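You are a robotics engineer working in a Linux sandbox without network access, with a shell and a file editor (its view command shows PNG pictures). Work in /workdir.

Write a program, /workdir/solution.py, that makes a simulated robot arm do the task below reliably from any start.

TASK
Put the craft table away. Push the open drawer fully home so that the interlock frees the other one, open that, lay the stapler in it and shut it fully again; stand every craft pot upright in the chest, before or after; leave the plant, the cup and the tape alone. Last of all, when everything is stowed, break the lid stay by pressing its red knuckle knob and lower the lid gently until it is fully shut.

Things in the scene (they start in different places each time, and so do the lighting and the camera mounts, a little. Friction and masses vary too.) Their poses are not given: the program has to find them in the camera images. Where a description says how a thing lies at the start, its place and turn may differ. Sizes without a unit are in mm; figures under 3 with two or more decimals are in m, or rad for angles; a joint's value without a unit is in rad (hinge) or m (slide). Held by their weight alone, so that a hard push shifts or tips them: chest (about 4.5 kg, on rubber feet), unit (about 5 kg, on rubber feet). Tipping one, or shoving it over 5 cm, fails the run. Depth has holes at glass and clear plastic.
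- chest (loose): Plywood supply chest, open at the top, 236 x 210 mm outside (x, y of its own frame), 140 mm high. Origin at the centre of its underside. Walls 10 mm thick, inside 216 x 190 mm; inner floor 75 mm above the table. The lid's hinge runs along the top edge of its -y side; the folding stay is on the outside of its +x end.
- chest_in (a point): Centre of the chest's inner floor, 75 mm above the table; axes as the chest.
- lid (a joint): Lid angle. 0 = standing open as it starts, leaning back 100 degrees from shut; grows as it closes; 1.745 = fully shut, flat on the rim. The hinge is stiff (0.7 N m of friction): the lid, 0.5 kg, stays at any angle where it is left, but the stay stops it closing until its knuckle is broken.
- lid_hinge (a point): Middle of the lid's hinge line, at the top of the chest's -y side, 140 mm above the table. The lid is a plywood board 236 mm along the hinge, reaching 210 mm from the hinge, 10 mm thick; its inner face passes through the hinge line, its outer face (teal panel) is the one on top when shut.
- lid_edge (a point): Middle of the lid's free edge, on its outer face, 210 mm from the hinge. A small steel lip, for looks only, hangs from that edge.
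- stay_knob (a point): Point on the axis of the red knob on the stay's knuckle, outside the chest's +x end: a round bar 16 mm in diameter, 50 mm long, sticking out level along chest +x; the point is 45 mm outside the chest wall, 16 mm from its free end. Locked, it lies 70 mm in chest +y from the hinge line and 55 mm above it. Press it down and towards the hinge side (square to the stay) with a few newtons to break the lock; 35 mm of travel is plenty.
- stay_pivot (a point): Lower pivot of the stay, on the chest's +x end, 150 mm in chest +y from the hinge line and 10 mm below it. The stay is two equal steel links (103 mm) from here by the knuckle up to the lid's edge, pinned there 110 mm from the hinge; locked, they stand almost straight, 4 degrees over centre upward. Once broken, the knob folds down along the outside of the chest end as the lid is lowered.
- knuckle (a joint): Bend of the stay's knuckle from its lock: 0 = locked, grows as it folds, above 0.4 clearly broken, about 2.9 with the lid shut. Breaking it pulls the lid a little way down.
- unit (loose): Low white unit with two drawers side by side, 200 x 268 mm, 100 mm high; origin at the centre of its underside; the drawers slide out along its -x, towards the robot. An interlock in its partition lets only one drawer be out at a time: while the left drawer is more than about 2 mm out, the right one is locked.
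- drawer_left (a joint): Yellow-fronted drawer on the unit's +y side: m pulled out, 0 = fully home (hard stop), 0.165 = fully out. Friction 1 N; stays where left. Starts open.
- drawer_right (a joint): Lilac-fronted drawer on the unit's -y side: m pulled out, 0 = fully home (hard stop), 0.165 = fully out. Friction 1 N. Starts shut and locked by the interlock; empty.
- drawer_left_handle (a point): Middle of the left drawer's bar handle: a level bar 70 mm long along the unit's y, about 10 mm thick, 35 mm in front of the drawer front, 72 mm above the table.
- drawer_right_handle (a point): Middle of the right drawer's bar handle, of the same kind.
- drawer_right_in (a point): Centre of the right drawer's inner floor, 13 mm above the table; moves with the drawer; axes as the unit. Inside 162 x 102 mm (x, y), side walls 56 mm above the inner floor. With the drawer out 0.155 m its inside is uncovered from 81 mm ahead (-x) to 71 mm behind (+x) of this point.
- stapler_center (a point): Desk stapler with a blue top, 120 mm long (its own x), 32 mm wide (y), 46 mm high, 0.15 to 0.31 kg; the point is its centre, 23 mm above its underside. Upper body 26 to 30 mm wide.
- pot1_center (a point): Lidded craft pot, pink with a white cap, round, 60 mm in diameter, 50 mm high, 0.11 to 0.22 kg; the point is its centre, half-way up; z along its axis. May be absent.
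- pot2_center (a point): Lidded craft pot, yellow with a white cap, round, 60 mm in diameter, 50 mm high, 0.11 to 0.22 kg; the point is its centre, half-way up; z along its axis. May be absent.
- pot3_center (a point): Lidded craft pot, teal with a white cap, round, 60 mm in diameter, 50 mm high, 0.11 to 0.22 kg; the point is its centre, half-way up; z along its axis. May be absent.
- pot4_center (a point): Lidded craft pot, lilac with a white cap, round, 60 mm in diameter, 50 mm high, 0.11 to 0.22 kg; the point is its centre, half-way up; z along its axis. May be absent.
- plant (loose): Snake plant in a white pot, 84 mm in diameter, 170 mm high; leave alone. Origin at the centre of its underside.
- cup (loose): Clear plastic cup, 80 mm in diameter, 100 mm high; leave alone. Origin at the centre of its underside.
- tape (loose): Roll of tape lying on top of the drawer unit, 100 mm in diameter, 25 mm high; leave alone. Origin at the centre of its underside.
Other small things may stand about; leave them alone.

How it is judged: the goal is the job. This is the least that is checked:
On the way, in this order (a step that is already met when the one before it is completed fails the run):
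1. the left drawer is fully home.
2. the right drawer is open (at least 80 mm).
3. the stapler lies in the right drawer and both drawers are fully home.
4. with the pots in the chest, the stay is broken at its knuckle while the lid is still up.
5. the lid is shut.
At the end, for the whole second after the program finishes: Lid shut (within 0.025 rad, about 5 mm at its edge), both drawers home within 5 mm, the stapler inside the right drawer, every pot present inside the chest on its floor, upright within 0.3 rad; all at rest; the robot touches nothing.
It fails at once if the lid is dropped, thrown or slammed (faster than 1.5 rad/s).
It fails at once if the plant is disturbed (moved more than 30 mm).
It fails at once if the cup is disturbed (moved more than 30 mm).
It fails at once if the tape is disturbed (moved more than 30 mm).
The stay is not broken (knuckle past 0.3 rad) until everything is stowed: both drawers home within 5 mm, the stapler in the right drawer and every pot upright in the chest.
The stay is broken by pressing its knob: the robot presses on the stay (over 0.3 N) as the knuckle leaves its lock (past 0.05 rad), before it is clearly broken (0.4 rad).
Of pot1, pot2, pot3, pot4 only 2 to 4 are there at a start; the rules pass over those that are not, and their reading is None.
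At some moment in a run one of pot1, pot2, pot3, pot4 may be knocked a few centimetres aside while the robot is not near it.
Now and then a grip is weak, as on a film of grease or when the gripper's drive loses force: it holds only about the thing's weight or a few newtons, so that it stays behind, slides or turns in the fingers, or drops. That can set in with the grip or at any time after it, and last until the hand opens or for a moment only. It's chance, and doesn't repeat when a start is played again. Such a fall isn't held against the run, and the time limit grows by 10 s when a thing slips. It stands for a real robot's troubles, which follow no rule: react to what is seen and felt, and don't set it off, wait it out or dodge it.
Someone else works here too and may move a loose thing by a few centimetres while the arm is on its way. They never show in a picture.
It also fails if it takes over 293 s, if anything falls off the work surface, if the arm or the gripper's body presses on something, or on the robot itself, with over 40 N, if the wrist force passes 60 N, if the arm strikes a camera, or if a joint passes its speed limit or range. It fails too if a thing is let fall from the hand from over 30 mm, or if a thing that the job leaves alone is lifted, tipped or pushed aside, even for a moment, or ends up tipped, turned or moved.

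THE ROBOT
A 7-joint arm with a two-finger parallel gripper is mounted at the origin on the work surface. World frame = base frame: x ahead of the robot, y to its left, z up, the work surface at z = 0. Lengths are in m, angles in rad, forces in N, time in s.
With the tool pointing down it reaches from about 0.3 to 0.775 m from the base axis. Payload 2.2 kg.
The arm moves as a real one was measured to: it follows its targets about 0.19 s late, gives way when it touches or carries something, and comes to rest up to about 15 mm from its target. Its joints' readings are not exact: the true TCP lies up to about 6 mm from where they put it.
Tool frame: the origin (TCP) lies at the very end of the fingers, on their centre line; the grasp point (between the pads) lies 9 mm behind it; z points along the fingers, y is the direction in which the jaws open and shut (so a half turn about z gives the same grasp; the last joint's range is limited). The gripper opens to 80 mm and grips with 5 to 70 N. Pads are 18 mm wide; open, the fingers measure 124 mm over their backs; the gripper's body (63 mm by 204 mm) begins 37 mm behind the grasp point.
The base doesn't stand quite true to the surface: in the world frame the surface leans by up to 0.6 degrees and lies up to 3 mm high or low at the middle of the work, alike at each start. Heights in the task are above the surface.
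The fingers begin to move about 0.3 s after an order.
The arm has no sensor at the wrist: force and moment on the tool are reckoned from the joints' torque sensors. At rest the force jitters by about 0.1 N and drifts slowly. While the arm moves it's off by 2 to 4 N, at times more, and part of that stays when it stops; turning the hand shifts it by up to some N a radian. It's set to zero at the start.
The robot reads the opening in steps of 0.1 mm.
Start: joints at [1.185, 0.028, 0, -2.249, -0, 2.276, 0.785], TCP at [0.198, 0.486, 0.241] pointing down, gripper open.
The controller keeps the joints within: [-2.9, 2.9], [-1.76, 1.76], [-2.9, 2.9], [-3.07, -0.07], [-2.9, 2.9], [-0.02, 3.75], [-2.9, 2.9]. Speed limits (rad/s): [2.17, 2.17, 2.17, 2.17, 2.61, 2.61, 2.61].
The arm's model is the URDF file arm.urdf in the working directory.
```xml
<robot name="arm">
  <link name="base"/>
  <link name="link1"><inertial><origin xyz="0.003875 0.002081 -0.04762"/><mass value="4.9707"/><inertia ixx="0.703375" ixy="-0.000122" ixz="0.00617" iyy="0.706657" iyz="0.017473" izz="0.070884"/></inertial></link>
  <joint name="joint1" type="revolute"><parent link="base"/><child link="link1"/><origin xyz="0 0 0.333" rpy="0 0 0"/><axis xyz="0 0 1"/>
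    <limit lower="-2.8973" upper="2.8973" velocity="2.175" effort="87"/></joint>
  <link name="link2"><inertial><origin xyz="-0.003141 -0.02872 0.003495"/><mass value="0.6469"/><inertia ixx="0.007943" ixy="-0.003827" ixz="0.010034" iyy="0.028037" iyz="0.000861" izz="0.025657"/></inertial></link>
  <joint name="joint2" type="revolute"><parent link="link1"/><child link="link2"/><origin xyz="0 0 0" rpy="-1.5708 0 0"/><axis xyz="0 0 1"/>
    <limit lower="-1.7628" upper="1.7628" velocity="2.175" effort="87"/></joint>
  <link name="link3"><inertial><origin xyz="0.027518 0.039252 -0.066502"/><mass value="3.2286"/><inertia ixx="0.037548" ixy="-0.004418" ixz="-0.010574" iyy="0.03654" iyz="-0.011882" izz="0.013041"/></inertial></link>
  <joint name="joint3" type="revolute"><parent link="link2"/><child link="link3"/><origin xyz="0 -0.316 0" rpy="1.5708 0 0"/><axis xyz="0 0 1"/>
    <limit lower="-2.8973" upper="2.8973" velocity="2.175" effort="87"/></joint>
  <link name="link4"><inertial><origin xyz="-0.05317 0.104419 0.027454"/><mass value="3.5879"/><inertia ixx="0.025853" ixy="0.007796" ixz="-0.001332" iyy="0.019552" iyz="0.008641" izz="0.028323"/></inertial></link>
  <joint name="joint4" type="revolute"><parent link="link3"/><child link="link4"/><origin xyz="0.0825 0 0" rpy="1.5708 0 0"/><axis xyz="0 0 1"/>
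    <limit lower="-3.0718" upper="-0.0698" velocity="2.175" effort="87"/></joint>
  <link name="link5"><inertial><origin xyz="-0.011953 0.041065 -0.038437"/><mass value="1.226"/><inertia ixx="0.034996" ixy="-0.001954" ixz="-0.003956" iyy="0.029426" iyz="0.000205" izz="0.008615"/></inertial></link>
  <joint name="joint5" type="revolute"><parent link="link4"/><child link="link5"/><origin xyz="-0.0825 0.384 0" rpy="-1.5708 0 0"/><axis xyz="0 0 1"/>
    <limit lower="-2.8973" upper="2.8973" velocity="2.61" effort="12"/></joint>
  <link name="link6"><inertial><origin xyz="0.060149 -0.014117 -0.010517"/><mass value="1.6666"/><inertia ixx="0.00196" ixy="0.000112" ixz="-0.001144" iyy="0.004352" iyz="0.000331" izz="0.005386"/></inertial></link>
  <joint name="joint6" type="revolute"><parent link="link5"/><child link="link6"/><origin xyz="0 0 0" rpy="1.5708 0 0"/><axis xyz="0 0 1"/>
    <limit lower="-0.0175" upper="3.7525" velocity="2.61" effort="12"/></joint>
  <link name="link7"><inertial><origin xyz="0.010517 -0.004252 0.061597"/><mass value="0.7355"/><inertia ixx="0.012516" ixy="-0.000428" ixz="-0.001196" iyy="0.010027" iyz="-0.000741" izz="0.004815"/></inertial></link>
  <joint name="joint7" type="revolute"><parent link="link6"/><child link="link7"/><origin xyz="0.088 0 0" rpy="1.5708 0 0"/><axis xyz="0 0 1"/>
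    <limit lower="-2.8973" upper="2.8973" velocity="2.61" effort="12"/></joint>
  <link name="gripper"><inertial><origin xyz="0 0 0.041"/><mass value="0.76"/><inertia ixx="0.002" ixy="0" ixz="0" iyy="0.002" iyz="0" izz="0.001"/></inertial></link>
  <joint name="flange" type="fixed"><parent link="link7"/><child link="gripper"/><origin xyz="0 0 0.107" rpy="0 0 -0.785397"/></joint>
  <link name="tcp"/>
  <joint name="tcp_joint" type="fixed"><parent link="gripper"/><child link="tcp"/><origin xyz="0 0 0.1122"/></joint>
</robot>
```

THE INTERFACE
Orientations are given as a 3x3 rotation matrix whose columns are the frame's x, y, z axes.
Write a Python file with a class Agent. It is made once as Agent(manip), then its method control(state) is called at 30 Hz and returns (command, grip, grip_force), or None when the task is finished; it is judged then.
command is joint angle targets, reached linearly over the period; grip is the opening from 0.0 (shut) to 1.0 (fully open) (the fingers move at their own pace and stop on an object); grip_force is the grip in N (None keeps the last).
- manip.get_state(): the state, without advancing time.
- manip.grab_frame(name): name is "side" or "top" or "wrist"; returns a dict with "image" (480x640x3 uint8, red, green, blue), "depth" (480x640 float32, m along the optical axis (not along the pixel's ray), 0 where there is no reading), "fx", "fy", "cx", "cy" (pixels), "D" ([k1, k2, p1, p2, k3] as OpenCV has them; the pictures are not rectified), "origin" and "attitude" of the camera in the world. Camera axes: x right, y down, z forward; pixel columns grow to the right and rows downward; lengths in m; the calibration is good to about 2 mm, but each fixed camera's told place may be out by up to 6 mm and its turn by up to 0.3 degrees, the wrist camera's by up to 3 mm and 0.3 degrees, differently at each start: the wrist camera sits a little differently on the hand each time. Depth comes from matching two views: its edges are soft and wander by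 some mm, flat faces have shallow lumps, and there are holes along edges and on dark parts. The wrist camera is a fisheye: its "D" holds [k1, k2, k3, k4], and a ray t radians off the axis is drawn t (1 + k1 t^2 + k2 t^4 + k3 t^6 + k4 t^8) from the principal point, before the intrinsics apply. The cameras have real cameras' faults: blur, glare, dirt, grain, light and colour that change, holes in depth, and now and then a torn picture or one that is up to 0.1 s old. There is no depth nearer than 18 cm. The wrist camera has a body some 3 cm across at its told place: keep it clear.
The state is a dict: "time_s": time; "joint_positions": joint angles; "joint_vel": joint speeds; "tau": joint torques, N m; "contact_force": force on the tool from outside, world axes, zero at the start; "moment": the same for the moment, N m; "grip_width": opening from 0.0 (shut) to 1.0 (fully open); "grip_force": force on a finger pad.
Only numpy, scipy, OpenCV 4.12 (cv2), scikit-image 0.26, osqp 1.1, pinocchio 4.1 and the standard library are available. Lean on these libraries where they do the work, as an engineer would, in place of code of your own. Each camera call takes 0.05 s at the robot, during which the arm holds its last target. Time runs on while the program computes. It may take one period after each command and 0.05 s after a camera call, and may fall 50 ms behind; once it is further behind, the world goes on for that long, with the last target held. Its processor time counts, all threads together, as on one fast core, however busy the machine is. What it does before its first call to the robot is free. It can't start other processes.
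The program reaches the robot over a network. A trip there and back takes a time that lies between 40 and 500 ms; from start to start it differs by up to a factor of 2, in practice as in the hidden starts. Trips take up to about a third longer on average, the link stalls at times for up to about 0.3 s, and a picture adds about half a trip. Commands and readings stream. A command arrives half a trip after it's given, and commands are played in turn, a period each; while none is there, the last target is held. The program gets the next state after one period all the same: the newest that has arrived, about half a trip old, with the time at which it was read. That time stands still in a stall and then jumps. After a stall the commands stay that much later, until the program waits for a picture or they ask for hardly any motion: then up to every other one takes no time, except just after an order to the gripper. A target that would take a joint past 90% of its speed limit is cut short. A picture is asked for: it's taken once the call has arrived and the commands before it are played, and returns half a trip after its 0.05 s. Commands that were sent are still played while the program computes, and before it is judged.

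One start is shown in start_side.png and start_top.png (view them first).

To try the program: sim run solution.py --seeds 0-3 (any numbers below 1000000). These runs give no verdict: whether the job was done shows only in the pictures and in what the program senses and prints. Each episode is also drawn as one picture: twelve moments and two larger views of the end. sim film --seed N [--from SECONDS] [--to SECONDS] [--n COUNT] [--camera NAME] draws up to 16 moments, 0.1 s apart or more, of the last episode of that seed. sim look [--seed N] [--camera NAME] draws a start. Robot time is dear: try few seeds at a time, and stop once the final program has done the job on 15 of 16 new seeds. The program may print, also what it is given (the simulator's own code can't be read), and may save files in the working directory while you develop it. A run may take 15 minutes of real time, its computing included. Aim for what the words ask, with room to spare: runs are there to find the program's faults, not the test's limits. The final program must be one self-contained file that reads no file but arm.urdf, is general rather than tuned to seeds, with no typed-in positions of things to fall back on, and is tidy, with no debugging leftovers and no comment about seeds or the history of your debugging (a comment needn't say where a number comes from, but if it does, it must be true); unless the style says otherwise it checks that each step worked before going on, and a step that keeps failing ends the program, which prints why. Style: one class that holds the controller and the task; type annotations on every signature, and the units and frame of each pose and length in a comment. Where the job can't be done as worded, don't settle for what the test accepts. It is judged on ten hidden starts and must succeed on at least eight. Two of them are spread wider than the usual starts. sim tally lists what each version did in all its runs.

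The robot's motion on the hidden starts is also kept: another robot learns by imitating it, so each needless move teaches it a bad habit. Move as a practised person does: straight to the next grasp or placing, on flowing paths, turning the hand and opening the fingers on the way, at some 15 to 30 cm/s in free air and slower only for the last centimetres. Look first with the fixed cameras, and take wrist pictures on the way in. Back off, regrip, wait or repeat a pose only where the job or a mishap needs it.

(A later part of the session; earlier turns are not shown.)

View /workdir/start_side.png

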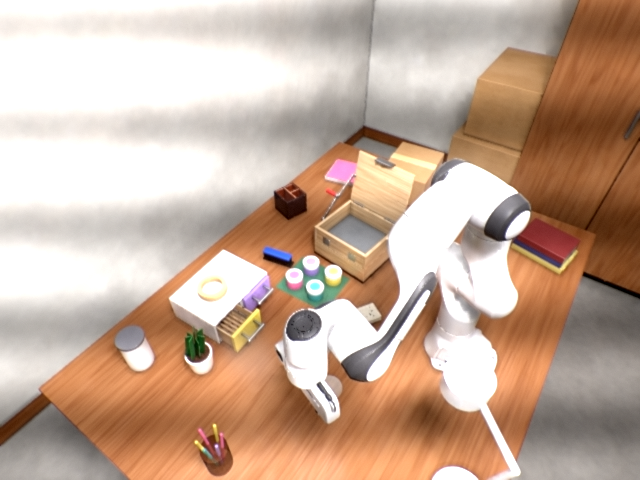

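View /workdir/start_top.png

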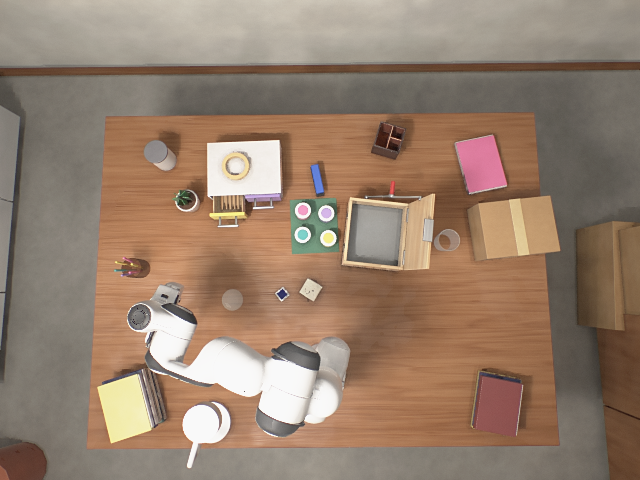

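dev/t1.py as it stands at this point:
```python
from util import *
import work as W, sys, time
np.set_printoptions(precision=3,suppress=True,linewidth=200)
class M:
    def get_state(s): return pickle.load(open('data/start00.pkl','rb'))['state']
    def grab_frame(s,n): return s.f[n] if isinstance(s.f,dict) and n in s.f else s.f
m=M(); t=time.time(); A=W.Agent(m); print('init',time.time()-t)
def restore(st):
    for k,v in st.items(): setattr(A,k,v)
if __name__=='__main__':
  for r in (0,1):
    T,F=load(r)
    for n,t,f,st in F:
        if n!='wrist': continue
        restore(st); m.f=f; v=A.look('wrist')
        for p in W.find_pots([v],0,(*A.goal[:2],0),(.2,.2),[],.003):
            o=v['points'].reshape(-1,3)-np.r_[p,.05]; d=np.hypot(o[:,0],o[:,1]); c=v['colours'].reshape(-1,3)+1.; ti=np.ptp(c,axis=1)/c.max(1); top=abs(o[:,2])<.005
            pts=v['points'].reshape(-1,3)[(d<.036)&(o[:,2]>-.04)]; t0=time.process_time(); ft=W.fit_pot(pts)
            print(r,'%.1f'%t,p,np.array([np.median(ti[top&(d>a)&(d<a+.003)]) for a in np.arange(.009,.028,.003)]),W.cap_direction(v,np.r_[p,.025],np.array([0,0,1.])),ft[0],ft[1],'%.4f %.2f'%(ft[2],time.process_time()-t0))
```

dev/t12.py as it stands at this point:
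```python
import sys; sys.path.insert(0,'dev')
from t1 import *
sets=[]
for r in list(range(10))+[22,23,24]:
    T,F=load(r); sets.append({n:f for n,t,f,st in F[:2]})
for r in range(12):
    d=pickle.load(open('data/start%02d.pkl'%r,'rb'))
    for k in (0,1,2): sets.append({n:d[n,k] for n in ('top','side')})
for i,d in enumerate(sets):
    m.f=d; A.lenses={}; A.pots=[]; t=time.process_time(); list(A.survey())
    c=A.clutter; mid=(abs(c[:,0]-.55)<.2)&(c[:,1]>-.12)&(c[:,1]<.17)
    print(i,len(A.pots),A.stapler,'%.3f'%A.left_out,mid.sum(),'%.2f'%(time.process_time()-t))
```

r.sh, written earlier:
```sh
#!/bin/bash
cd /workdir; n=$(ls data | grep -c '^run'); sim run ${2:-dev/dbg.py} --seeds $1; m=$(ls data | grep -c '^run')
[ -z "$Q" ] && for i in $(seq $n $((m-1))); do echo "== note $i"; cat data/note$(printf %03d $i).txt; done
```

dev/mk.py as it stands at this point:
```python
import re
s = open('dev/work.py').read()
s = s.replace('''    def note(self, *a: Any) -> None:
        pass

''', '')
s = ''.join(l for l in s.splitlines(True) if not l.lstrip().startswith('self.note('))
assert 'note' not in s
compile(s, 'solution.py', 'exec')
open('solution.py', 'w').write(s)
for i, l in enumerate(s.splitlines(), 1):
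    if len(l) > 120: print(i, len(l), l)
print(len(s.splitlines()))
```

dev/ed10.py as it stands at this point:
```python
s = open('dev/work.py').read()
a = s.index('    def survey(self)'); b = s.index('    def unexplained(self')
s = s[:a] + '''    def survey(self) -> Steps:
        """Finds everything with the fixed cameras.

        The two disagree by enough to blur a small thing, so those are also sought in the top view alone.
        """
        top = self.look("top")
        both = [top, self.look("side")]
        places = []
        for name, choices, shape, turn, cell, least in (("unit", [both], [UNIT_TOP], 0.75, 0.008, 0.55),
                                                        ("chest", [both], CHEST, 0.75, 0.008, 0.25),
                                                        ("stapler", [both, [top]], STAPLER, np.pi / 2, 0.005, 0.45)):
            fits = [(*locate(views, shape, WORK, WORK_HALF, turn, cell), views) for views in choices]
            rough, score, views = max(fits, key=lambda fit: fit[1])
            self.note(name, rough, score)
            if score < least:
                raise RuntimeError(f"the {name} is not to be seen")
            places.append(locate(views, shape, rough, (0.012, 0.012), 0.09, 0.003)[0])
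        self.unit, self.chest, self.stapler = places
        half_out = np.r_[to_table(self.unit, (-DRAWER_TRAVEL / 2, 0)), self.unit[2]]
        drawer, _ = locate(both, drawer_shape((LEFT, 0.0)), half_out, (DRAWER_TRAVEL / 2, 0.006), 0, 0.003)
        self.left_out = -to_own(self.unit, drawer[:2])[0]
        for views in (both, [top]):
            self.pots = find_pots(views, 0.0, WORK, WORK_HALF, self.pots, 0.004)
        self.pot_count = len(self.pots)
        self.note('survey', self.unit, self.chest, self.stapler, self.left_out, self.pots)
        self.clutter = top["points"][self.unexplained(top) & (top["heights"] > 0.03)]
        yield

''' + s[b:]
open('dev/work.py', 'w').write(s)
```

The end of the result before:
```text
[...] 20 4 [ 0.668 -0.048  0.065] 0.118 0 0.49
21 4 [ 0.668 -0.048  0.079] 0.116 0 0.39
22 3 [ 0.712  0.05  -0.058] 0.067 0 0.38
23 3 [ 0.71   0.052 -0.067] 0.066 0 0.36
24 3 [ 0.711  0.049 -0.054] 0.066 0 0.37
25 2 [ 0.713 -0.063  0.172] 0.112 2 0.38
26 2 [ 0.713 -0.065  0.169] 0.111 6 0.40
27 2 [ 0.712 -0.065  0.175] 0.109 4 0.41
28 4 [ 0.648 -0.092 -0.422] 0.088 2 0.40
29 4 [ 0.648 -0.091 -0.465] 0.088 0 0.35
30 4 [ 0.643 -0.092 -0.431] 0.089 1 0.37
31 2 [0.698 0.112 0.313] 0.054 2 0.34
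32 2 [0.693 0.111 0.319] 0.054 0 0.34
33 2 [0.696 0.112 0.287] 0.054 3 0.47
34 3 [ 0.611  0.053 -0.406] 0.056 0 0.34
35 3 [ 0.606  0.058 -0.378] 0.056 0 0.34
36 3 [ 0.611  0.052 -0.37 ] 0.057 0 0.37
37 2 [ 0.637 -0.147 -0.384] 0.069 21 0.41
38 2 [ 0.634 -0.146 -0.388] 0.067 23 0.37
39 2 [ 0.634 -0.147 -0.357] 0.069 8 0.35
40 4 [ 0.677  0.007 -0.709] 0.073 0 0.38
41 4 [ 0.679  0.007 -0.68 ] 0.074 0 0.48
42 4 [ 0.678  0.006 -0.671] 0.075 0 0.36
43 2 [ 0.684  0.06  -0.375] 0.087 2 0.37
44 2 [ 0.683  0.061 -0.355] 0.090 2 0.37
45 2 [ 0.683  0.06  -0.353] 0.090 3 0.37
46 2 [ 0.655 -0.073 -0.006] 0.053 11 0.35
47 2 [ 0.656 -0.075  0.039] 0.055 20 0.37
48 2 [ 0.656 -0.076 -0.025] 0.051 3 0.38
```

```bash
cd /workdir && dev/r.sh 1,3,105 dev/shift.py 2>&1 | head -150
```

```text
seed 1: ran (21.32 s, 0.53 s of it while the program computed)
  peaks (forces smoothed over 0.04 s; joint_speed as a share of its limit): {'wrist_N': 7.24, 'joint_speed': 0.38}
  printed:
    log 25
    mode 1
    done
seed 3: ran (25.22 s, 0.53 s of it while the program computed)
  peaks (forces smoothed over 0.04 s; joint_speed as a share of its limit): {'wrist_N': 15.38, 'joint_speed': 0.36}; upsets: ['chest was moved 25 mm at 8.0 s']
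  printed:
    log 27
    mode 0
    10.0 s, stowing a pot: the hand met something
    done
seed 105: ran (24.01 s, 0.37 s of it while the program computed)
  peaks (forces smoothed over 0.04 s; joint_speed as a share of its limit): {'wrist_N': 10.21, 'joint_speed': 0.36}; upsets: ['chest was moved 29 mm at 9.3 s']
  printed:
    log 26
    mode 2
    done
seed 1 drawn, picture: /workdir/pics/film_49_1.png
seed 3 drawn, picture: /workdir/pics/film_49_3.png
seed 105 drawn, picture: /workdir/pics/film_49_105.png
3 run
== note 25
0.0 STEP find
0.0 unit [ 0.6259  0.3763 -0.0146] 0.8443
0.0 chest [ 0.4467 -0.1977  0.1417] 0.4569
0.0 stapler [0.6673 0.0495 0.6578] 0.9060
0.0 survey [ 0.6263  0.3771 -0.0246] [ 0.4461 -0.1941  0.1432] [0.6684 0.0513 0.6557] 0.0862 [0.425  0.0877] [0.4371 0.0031]
0.7 STEP filling the chest
0.7 STEP stowing a pot
3.0 pots [0.4333 0.0738] [0.4371 0.0031]
3.0 grasp [0.4333 0.0738 0.029  1.7139 0.     0.    ]
5.6 held 0.0588 21.9925 [ 0.0007  0.0001 -0.0002 -0.0022  0.0012 -0.0004]
7.7 chest [ 0.452  -0.2117  0.153 ] 0.3594
7.7 stowed 
9.6 down [ 0.4716 -0.1682  0.104   1.7237  0.      0.    ] [-0.0013  0.0009  0.0071 -0.0015  0.0016  0.0038]
10.0 STEP stowing a pot
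11.4 pots [ 0.4431 -0.0107]
11.4 grasp [ 0.4431 -0.0107  0.029   1.7237  0.      0.    ]
13.2 glance [ 0.4467 -0.1929  0.1516] 0.4828
13.2 stowed [0.0233 0.0365]
13.9 held 0.0592 21.9967 [ 0.0007 -0.0001 -0.0003 -0.0039  0.0012 -0.0005]
15.9 chest [ 0.4525 -0.2121  0.151 ] 0.3692
15.9 stowed [0.022  0.0401]
17.8 down [ 0.4597 -0.2596  0.104   1.7217  0.      0.    ] [-0.0016  0.0015  0.0087 -0.0004  0.0046  0.0048]
19.6 chest [ 0.452  -0.2119  0.1522] 0.5163
19.6 stowed [0.0227 0.0385] [-0.0026 -0.0472]
== note 26
0.0 STEP find
0.0 unit [0.6123 0.3103 0.0046] 0.7568
0.0 chest [ 0.3991 -0.314  -0.0111] 0.4182
0.0 stapler [0.6859 0.0617 0.2367] 0.8842
0.0 survey [0.6114 0.3108 0.0184] [ 0.3984 -0.3122 -0.0178] [0.6875 0.0621 0.2342] 0.0562 [0.4507 0.1085] [0.5667 0.033 ]
0.8 STEP filling the chest
0.8 STEP stowing a pot
3.0 pots [0.449  0.0988] [0.5667 0.033 ]
3.0 grasp [0.449  0.0988 0.029  1.553  0.     0.    ]
5.6 held 0.0588 21.9809 [ 0.0006  0.0002 -0.0002 -0.002   0.0016 -0.0003]
8.3 chest [ 0.3961 -0.3287 -0.0068] 0.3413
8.3 stowed 
10.2 down [ 0.3886 -0.2486  0.104   1.5639  0.      0.    ] [-0.0012  0.0016  0.008  -0.0033  0.0019  0.0051]
10.7 STEP stowing a pot
12.8 pots [0.5635 0.0178]
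12.8 grasp [0.5635 0.0178 0.029  1.0639 0.     0.    ]
14.9 glance [ 0.4235 -0.293  -0.0186] 0.4433
14.9 stowed [-0.0293  0.0596]
15.6 held 0.0589 21.9660 [ 0.0005 -0.0003  0.0003 -0.0017 -0.     -0.0015]
18.1 chest [ 0.4187 -0.3095 -0.0065] 0.3556
18.1 stowed [-0.0294  0.0596]
20.2 down [ 0.4184 -0.3575  0.104   1.5642  0.      0.    ] [-0.0011  0.0021  0.0085 -0.0013  0.0059  0.0035]
22.1 chest [ 0.4187 -0.3099 -0.0098] 0.4820
22.1 stowed [ 0.0024 -0.0468] [-0.0286  0.0582]
== note 27
0.0 STEP find
0.0 unit [ 0.626   0.2609 -0.036 ] 0.7766
0.0 chest [ 0.3752 -0.2321  0.0286] 0.4313
0.0 stapler [ 0.7105 -0.0631  0.1694] 0.8507
0.0 survey [ 0.6238  0.2618 -0.0591] [ 0.3746 -0.2298  0.0363] [ 0.7131 -0.0625  0.172 ] 0.1115 [ 0.5935 -0.01  ] [ 0.5731 -0.0913]
0.8 STEP filling the chest
0.8 STEP stowing a pot
3.7 pots [ 0.5974 -0.0081] [ 0.5766 -0.0905]
3.7 grasp [ 0.5974 -0.0081  0.029   1.607   0.      0.    ]
6.3 held 0.0592 22.0005 [ 0.0003  0.0003  0.0005 -0.0017  0.0028 -0.0011]
8.7 chest [ 0.366  -0.2106  0.0169] 0.4247
8.7 stowed 
10.0 STEP stowing a pot
10.7 chest [ 0.3651 -0.2103  0.0094] 0.2341
10.7 stowed 
12.6 down [ 0.3567 -0.1704  0.104   1.5801  0.      0.    ] [-0.0013  0.001   0.0086 -0.0013  0.0013  0.0042]
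13.2 STEP stowing a pot
14.8 pots [ 0.5789 -0.0936]
14.8 grasp [ 0.5789 -0.0936  0.029   1.1801  0.      0.    ]
16.8 glance [ 0.3651 -0.2129  0.0182] 0.2786
16.8 stowed [-0.008  0.04 ]
17.6 held 0.0591 21.9998 [ 0.0003 -0.0003  0.0004 -0.0018 -0.0004 -0.0014]
19.7 chest [ 0.3656 -0.2105  0.0183] 0.3852
19.7 stowed [-0.0092  0.0484]
21.6 down [ 0.3665 -0.2584  0.104   1.589   0.      0.    ] [-0.001   0.0014  0.0081 -0.0013  0.0019  0.0039]
23.4 chest [ 0.3658 -0.2099  0.0191] 0.5071
23.4 stowed [-0.0092  0.0472] [-0.0008 -0.0467]
```

```bash
cd /workdir && cat > dev/t13.py <<'EOF'
import sys; sys.path.insert(0,'dev')
from t1 import *
import cv2
sets=[]
for r in list(range(10))+[22,23,24,26]:
    T,F=load(r); sets.append({n:f for n,t,f,st in F[:2]})
for r in range(12):
    d=pickle.load(open('data/start%02d.pkl'%r,'rb'))
    for k in (0,1): sets.append({n:d[n,k] for n in ('top','side')})
tiles=[]
def prof(vs,shape,cell=.003):
    half=np.r_[W.to_table(A.unit,(-W.DRAWER_TRAVEL/2,0)),A.unit[2]]
    sc=W.match(vs,shape,half,(W.DRAWER_TRAVEL/2,.006),[0.],cell)[0].max(axis=0)
    out=W.DRAWER_TRAVEL/2-(np.arange(len(sc))-(len(sc)-1)/2)*cell
    b=sc.argmax(); far=abs(out-out[b])>.025
    return '%.3f %.2f (2nd %.3f %.2f)'%(out[b],sc[b],out[far][sc[far].argmax()],sc[far].max())
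for i,d in enumerate(sets):
    m.f=d; A.lenses={}; A.pots=[]; list(A.survey()); vs=[A.look('top'),A.look('side')]
    sh=W.drawer_shape((W.LEFT,0.))
    print(i,'both',prof(vs,sh),'| top',prof(vs[:1],sh),'| side',prof(vs[1:],sh))
    if i in (2,8,12):
        row=[]
        for v in vs:
            u=v['projection']@np.r_[W.to_table(A.unit,(-.16,.04)),0.07,1]; u=(u[:2]/u[2]).astype(int)
            sl=np.s_[u[1]-37:u[1]+38,u[0]-37:u[0]+38]
            h=cv2.applyColorMap(np.nan_to_num(np.clip((v['heights'][sl]+.02)/.16*255,1,255)).astype(np.uint8),cv2.COLORMAP_JET); h[np.isnan(v['heights'][sl])]=0
            row+=[v['colours'][sl][...,::-1],h]
        tiles.append(np.hstack(row))
cv2.imwrite('pics/m.png',cv2.resize(np.vstack(tiles),None,fx=4,fy=4,interpolation=0))
EOF
python3 dev/t13.py
```

View /workdir/pics/m.png

```text
init 5.104892730712891
0 both 0.086 0.50 (2nd 0.050 0.20) | top 0.086 0.39 (2nd 0.046 0.21) | side 0.086 0.58 (2nd 0.050 0.18)
1 both 0.068 0.36 (2nd 0.023 0.17) | top 0.065 0.43 (2nd 0.023 0.23) | side 0.074 0.57 (2nd 0.041 0.18)
2 both 0.119 0.47 (2nd 0.080 0.19) | top 0.119 0.37 (2nd 0.076 0.19) | side 0.119 0.41 (2nd 0.083 0.16)
3 both 0.110 0.33 (2nd 0.071 0.22) | top 0.110 0.30 (2nd 0.071 0.24) | side 0.113 0.16 (2nd 0.083 0.07)
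4 both 0.068 0.38 (2nd 0.023 0.16) | top 0.065 0.33 (2nd 0.023 0.23) | side 0.071 0.45 (2nd 0.035 0.16)
5 both 0.089 0.24 (2nd 0.046 0.20) | top 0.089 0.24 (2nd 0.046 0.20) | side 0.089 0.05 (2nd 0.029 0.03)
6 both 0.056 0.53 (2nd 0.017 0.19) | top 0.056 0.38 (2nd 0.017 0.21) | side 0.056 0.57 (2nd 0.020 0.18)
7 both 0.071 0.33 (2nd 0.029 0.19) | top 0.068 0.42 (2nd 0.029 0.21) | side 0.076 0.17 (2nd 0.023 0.11)
8 both 0.074 0.39 (2nd 0.029 0.18) | top 0.068 0.48 (2nd 0.029 0.21) | side 0.076 0.59 (2nd 0.041 0.17)
9 both 0.056 0.41 (2nd 0.017 0.18) | top 0.056 0.29 (2nd 0.013 0.21) | side 0.056 0.58 (2nd 0.023 0.13)
10 both 0.071 0.34 (2nd 0.023 0.17) | top 0.061 0.41 (2nd 0.023 0.23) | side 0.074 0.59 (2nd 0.038 0.19)
11 both 0.086 0.46 (2nd 0.050 0.20) | top 0.086 0.39 (2nd 0.046 0.21) | side 0.086 0.52 (2nd 0.050 0.18)
12 both 0.017 0.17 (2nd 0.061 0.16) | top 0.056 0.43 (2nd 0.017 0.23) | side 0.068 0.34 (2nd 0.029 0.15)
13 both 0.056 0.19 (2nd 0.017 0.17) | top 0.056 0.41 (2nd 0.017 0.22) | side 0.068 0.28 (2nd 0.029 0.15)
14 both 0.068 0.36 (2nd 0.023 0.18) | top 0.061 0.41 (2nd 0.023 0.23) | side 0.071 0.55 (2nd 0.038 0.18)
15 both 0.068 0.35 (2nd 0.029 0.16) | top 0.061 0.38 (2nd 0.026 0.22) | side 0.071 0.50 (2nd 0.038 0.18)
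16 both 0.086 0.46 (2nd 0.050 0.20) | top 0.086 0.39 (2nd 0.046 0.21) | side 0.086 0.52 (2nd 0.050 0.18)
17 both 0.086 0.56 (2nd 0.050 0.18) | top 0.089 0.53 (2nd 0.046 0.18) | side 0.086 0.54 (2nd 0.050 0.20)
18 both 0.116 0.45 (2nd 0.080 0.19) | top 0.116 0.39 (2nd 0.076 0.19) | side 0.119 0.38 (2nd 0.080 0.14)
19 both 0.119 0.44 (2nd 0.080 0.21) | top 0.116 0.37 (2nd 0.080 0.23) | side 0.119 0.35 (2nd 0.083 0.16)
20 both 0.068 0.36 (2nd 0.023 0.16) | top 0.065 0.33 (2nd 0.023 0.23) | side 0.071 0.44 (2nd 0.038 0.18)
21 both 0.068 0.41 (2nd 0.020 0.15) | top 0.061 0.32 (2nd 0.020 0.18) | side 0.068 0.51 (2nd 0.035 0.18)
22 both 0.113 0.31 (2nd 0.071 0.22) | top 0.113 0.30 (2nd 0.071 0.24) | side 0.116 0.16 (2nd 0.086 0.08)
23 both 0.110 0.38 (2nd 0.071 0.20) | top 0.110 0.38 (2nd 0.071 0.21) | side 0.113 0.16 (2nd 0.083 0.06)
24 both 0.089 0.24 (2nd 0.046 0.18) | top 0.089 0.23 (2nd 0.050 0.20) | side 0.083 0.06 (2nd 0.029 0.04)
25 both 0.089 0.31 (2nd 0.046 0.21) | top 0.089 0.31 (2nd 0.046 0.22) | side 0.091 0.07 (2nd 0.029 0.03)
26 both 0.053 0.37 (2nd 0.017 0.20) | top 0.056 0.30 (2nd 0.017 0.21) | side 0.053 0.55 (2nd 0.020 0.17)
27 both 0.056 0.42 (2nd 0.017 0.21) | top 0.056 0.32 (2nd 0.017 0.24) | side 0.053 0.58 (2nd 0.020 0.16)
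28 both 0.056 0.54 (2nd 0.020 0.19) | top 0.056 0.40 (2nd 0.017 0.21) | side 0.056 0.59 (2nd 0.020 0.18)
29 both 0.056 0.50 (2nd 0.020 0.19) | top 0.056 0.36 (2nd 0.017 0.21) | side 0.056 0.55 (2nd 0.023 0.17)
30 both 0.068 0.33 (2nd 0.029 0.20) | top 0.068 0.42 (2nd 0.026 0.21) | side 0.076 0.16 (2nd 0.035 0.09)
31 both 0.068 0.33 (2nd 0.026 0.21) | top 0.068 0.43 (2nd 0.026 0.22) | side 0.076 0.18 (2nd 0.026 0.11)
32 both 0.074 0.39 (2nd 0.029 0.18) | top 0.068 0.48 (2nd 0.029 0.21) | side 0.076 0.59 (2nd 0.041 0.17)
33 both 0.074 0.37 (2nd 0.029 0.19) | top 0.068 0.45 (2nd 0.029 0.21) | side 0.076 0.63 (2nd 0.041 0.18)
34 both 0.089 0.37 (2nd 0.046 0.19) | top 0.086 0.47 (2nd 0.046 0.21) | side 0.095 0.25 (2nd 0.044 0.12)
35 both 0.089 0.36 (2nd 0.050 0.18) | top 0.089 0.44 (2nd 0.050 0.19) | side 0.095 0.28 (2nd 0.046 0.12)
36 both 0.053 0.40 (2nd 0.013 0.20) | top 0.056 0.40 (2nd 0.017 0.18) | side 0.046 0.54 (2nd 0.013 0.17)
37 both 0.056 0.36 (2nd 0.017 0.21) | top 0.059 0.30 (2nd 0.017 0.22) | side 0.046 0.42 (2nd 0.017 0.17)
```

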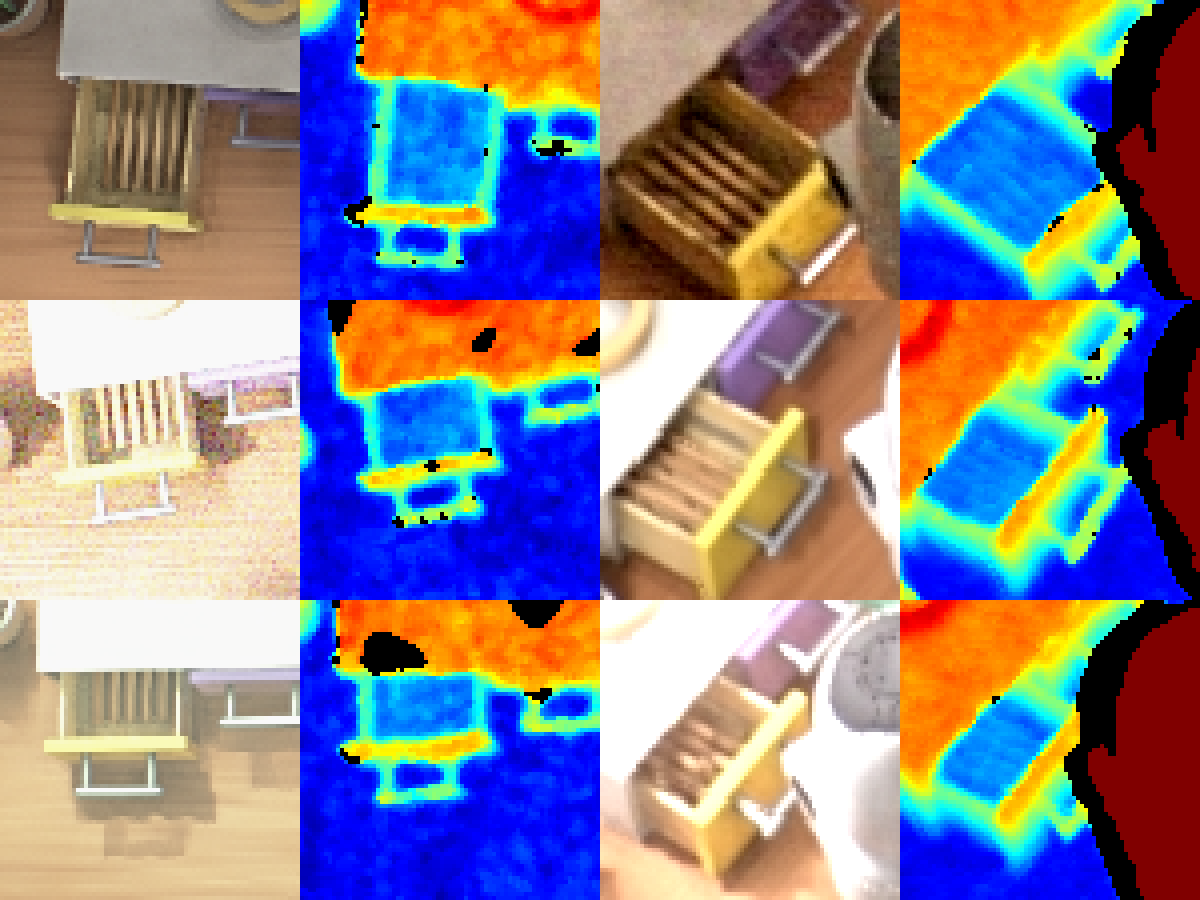

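```bash
cd /workdir && python3 - <<'EOF'
s=open('dev/work.py').read()
a='''        drawer, _ = locate(both, drawer_shape((LEFT, 0.0)), half_out, (DRAWER_TRAVEL / 2, 0.006), 0, 0.003)
'''
assert a in s
s=s.replace(a,'''        drawer, _ = max((locate(views, drawer_shape((LEFT, 0.0)), half_out, (DRAWER_TRAVEL / 2, 0.006), 0, 0.003)
                         for views in (both, [top])), key=lambda fit: fit[1])
''')
open('dev/work.py','w').write(s)
EOF
python3 dev/mk.py; python3 dev/t12.py | awk '{printf "%s/%s ", $2, $(NF-2)}'; echo; md5sum solution.py; sim run solution.py --seeds 200-203
```

```text
1225
5.335951805114746/init 5.335951805114746 2/0.086 3/0.063 4/0.117 2/0.111 3/0.067 4/0.088 3/0.055 2/0.068 4/0.068 2/0.055 3/0.063 2/0.086 2/0.055 3/0.063 3/0.062 3/0.060 2/0.086 2/0.086 2/0.087 4/0.117 4/0.118 4/0.116 3/0.067 3/0.066 3/0.066 2/0.112 2/0.111 2/0.109 4/0.088 4/0.088 4/0.089 2/0.054 2/0.054 2/0.054 3/0.056 3/0.056 3/0.057 2/0.068 2/0.066 2/0.068 4/0.068 4/0.067 4/0.075 2/0.086 2/0.088 2/0.089 2/0.053 2/0.055 2/0.051 
a9f680a119eea8f07d57686b59b5333c  solution.py
seed 200: ran (76.44 s, 0.81 s of it while the program computed)
  peaks (forces smoothed over 0.04 s; joint_speed as a share of its limit): {'wrist_N': 12.5, 'joint_speed': 0.68}
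  printed:
    The table is put away.
seed 201: ran (82.67 s, 1.23 s of it while the program computed)
  peaks (forces smoothed over 0.04 s; joint_speed as a share of its limit): {'wrist_N': 11.78, 'joint_speed': 0.59}; upsets: ['pot3 knocked at 9.7 s']
  printed:
    49.4 s, stowing a pot: it slipped from the fingers
    The table is put away.
seed 202: ran (79.76 s, 0.86 s of it while the program computed)
  peaks (forces smoothed over 0.04 s; joint_speed as a share of its limit): {'wrist_N': 13.16, 'joint_speed': 0.66}; upsets: ['pot1 knocked at 31.1 s']
  printed:
    The table is put away.
seed 203: ran (82.45 s, 0.62 s of it while the program computed)
  peaks (forces smoothed over 0.04 s; joint_speed as a share of its limit): {'wrist_N': 13.74, 'joint_speed': 0.65}; upsets: ['pot4 knocked at 13.2 s', 'chest was moved 23 mm at 34.1 s']
  printed:
    The table is put away.
seed 200 drawn, picture: /workdir/pics/film_53_200.png
seed 201 drawn, picture: /workdir/pics/film_53_201.png
seed 202 drawn, picture: /workdir/pics/film_53_202.png
seed 203 drawn, picture: /workdir/pics/film_53_203.png
4 run
```

View /workdir/pics/film_53_200.png

View /workdir/pics/film_53_201.png

View /workdir/pics/film_53_202.png

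View /workdir/pics/film_53_203.png

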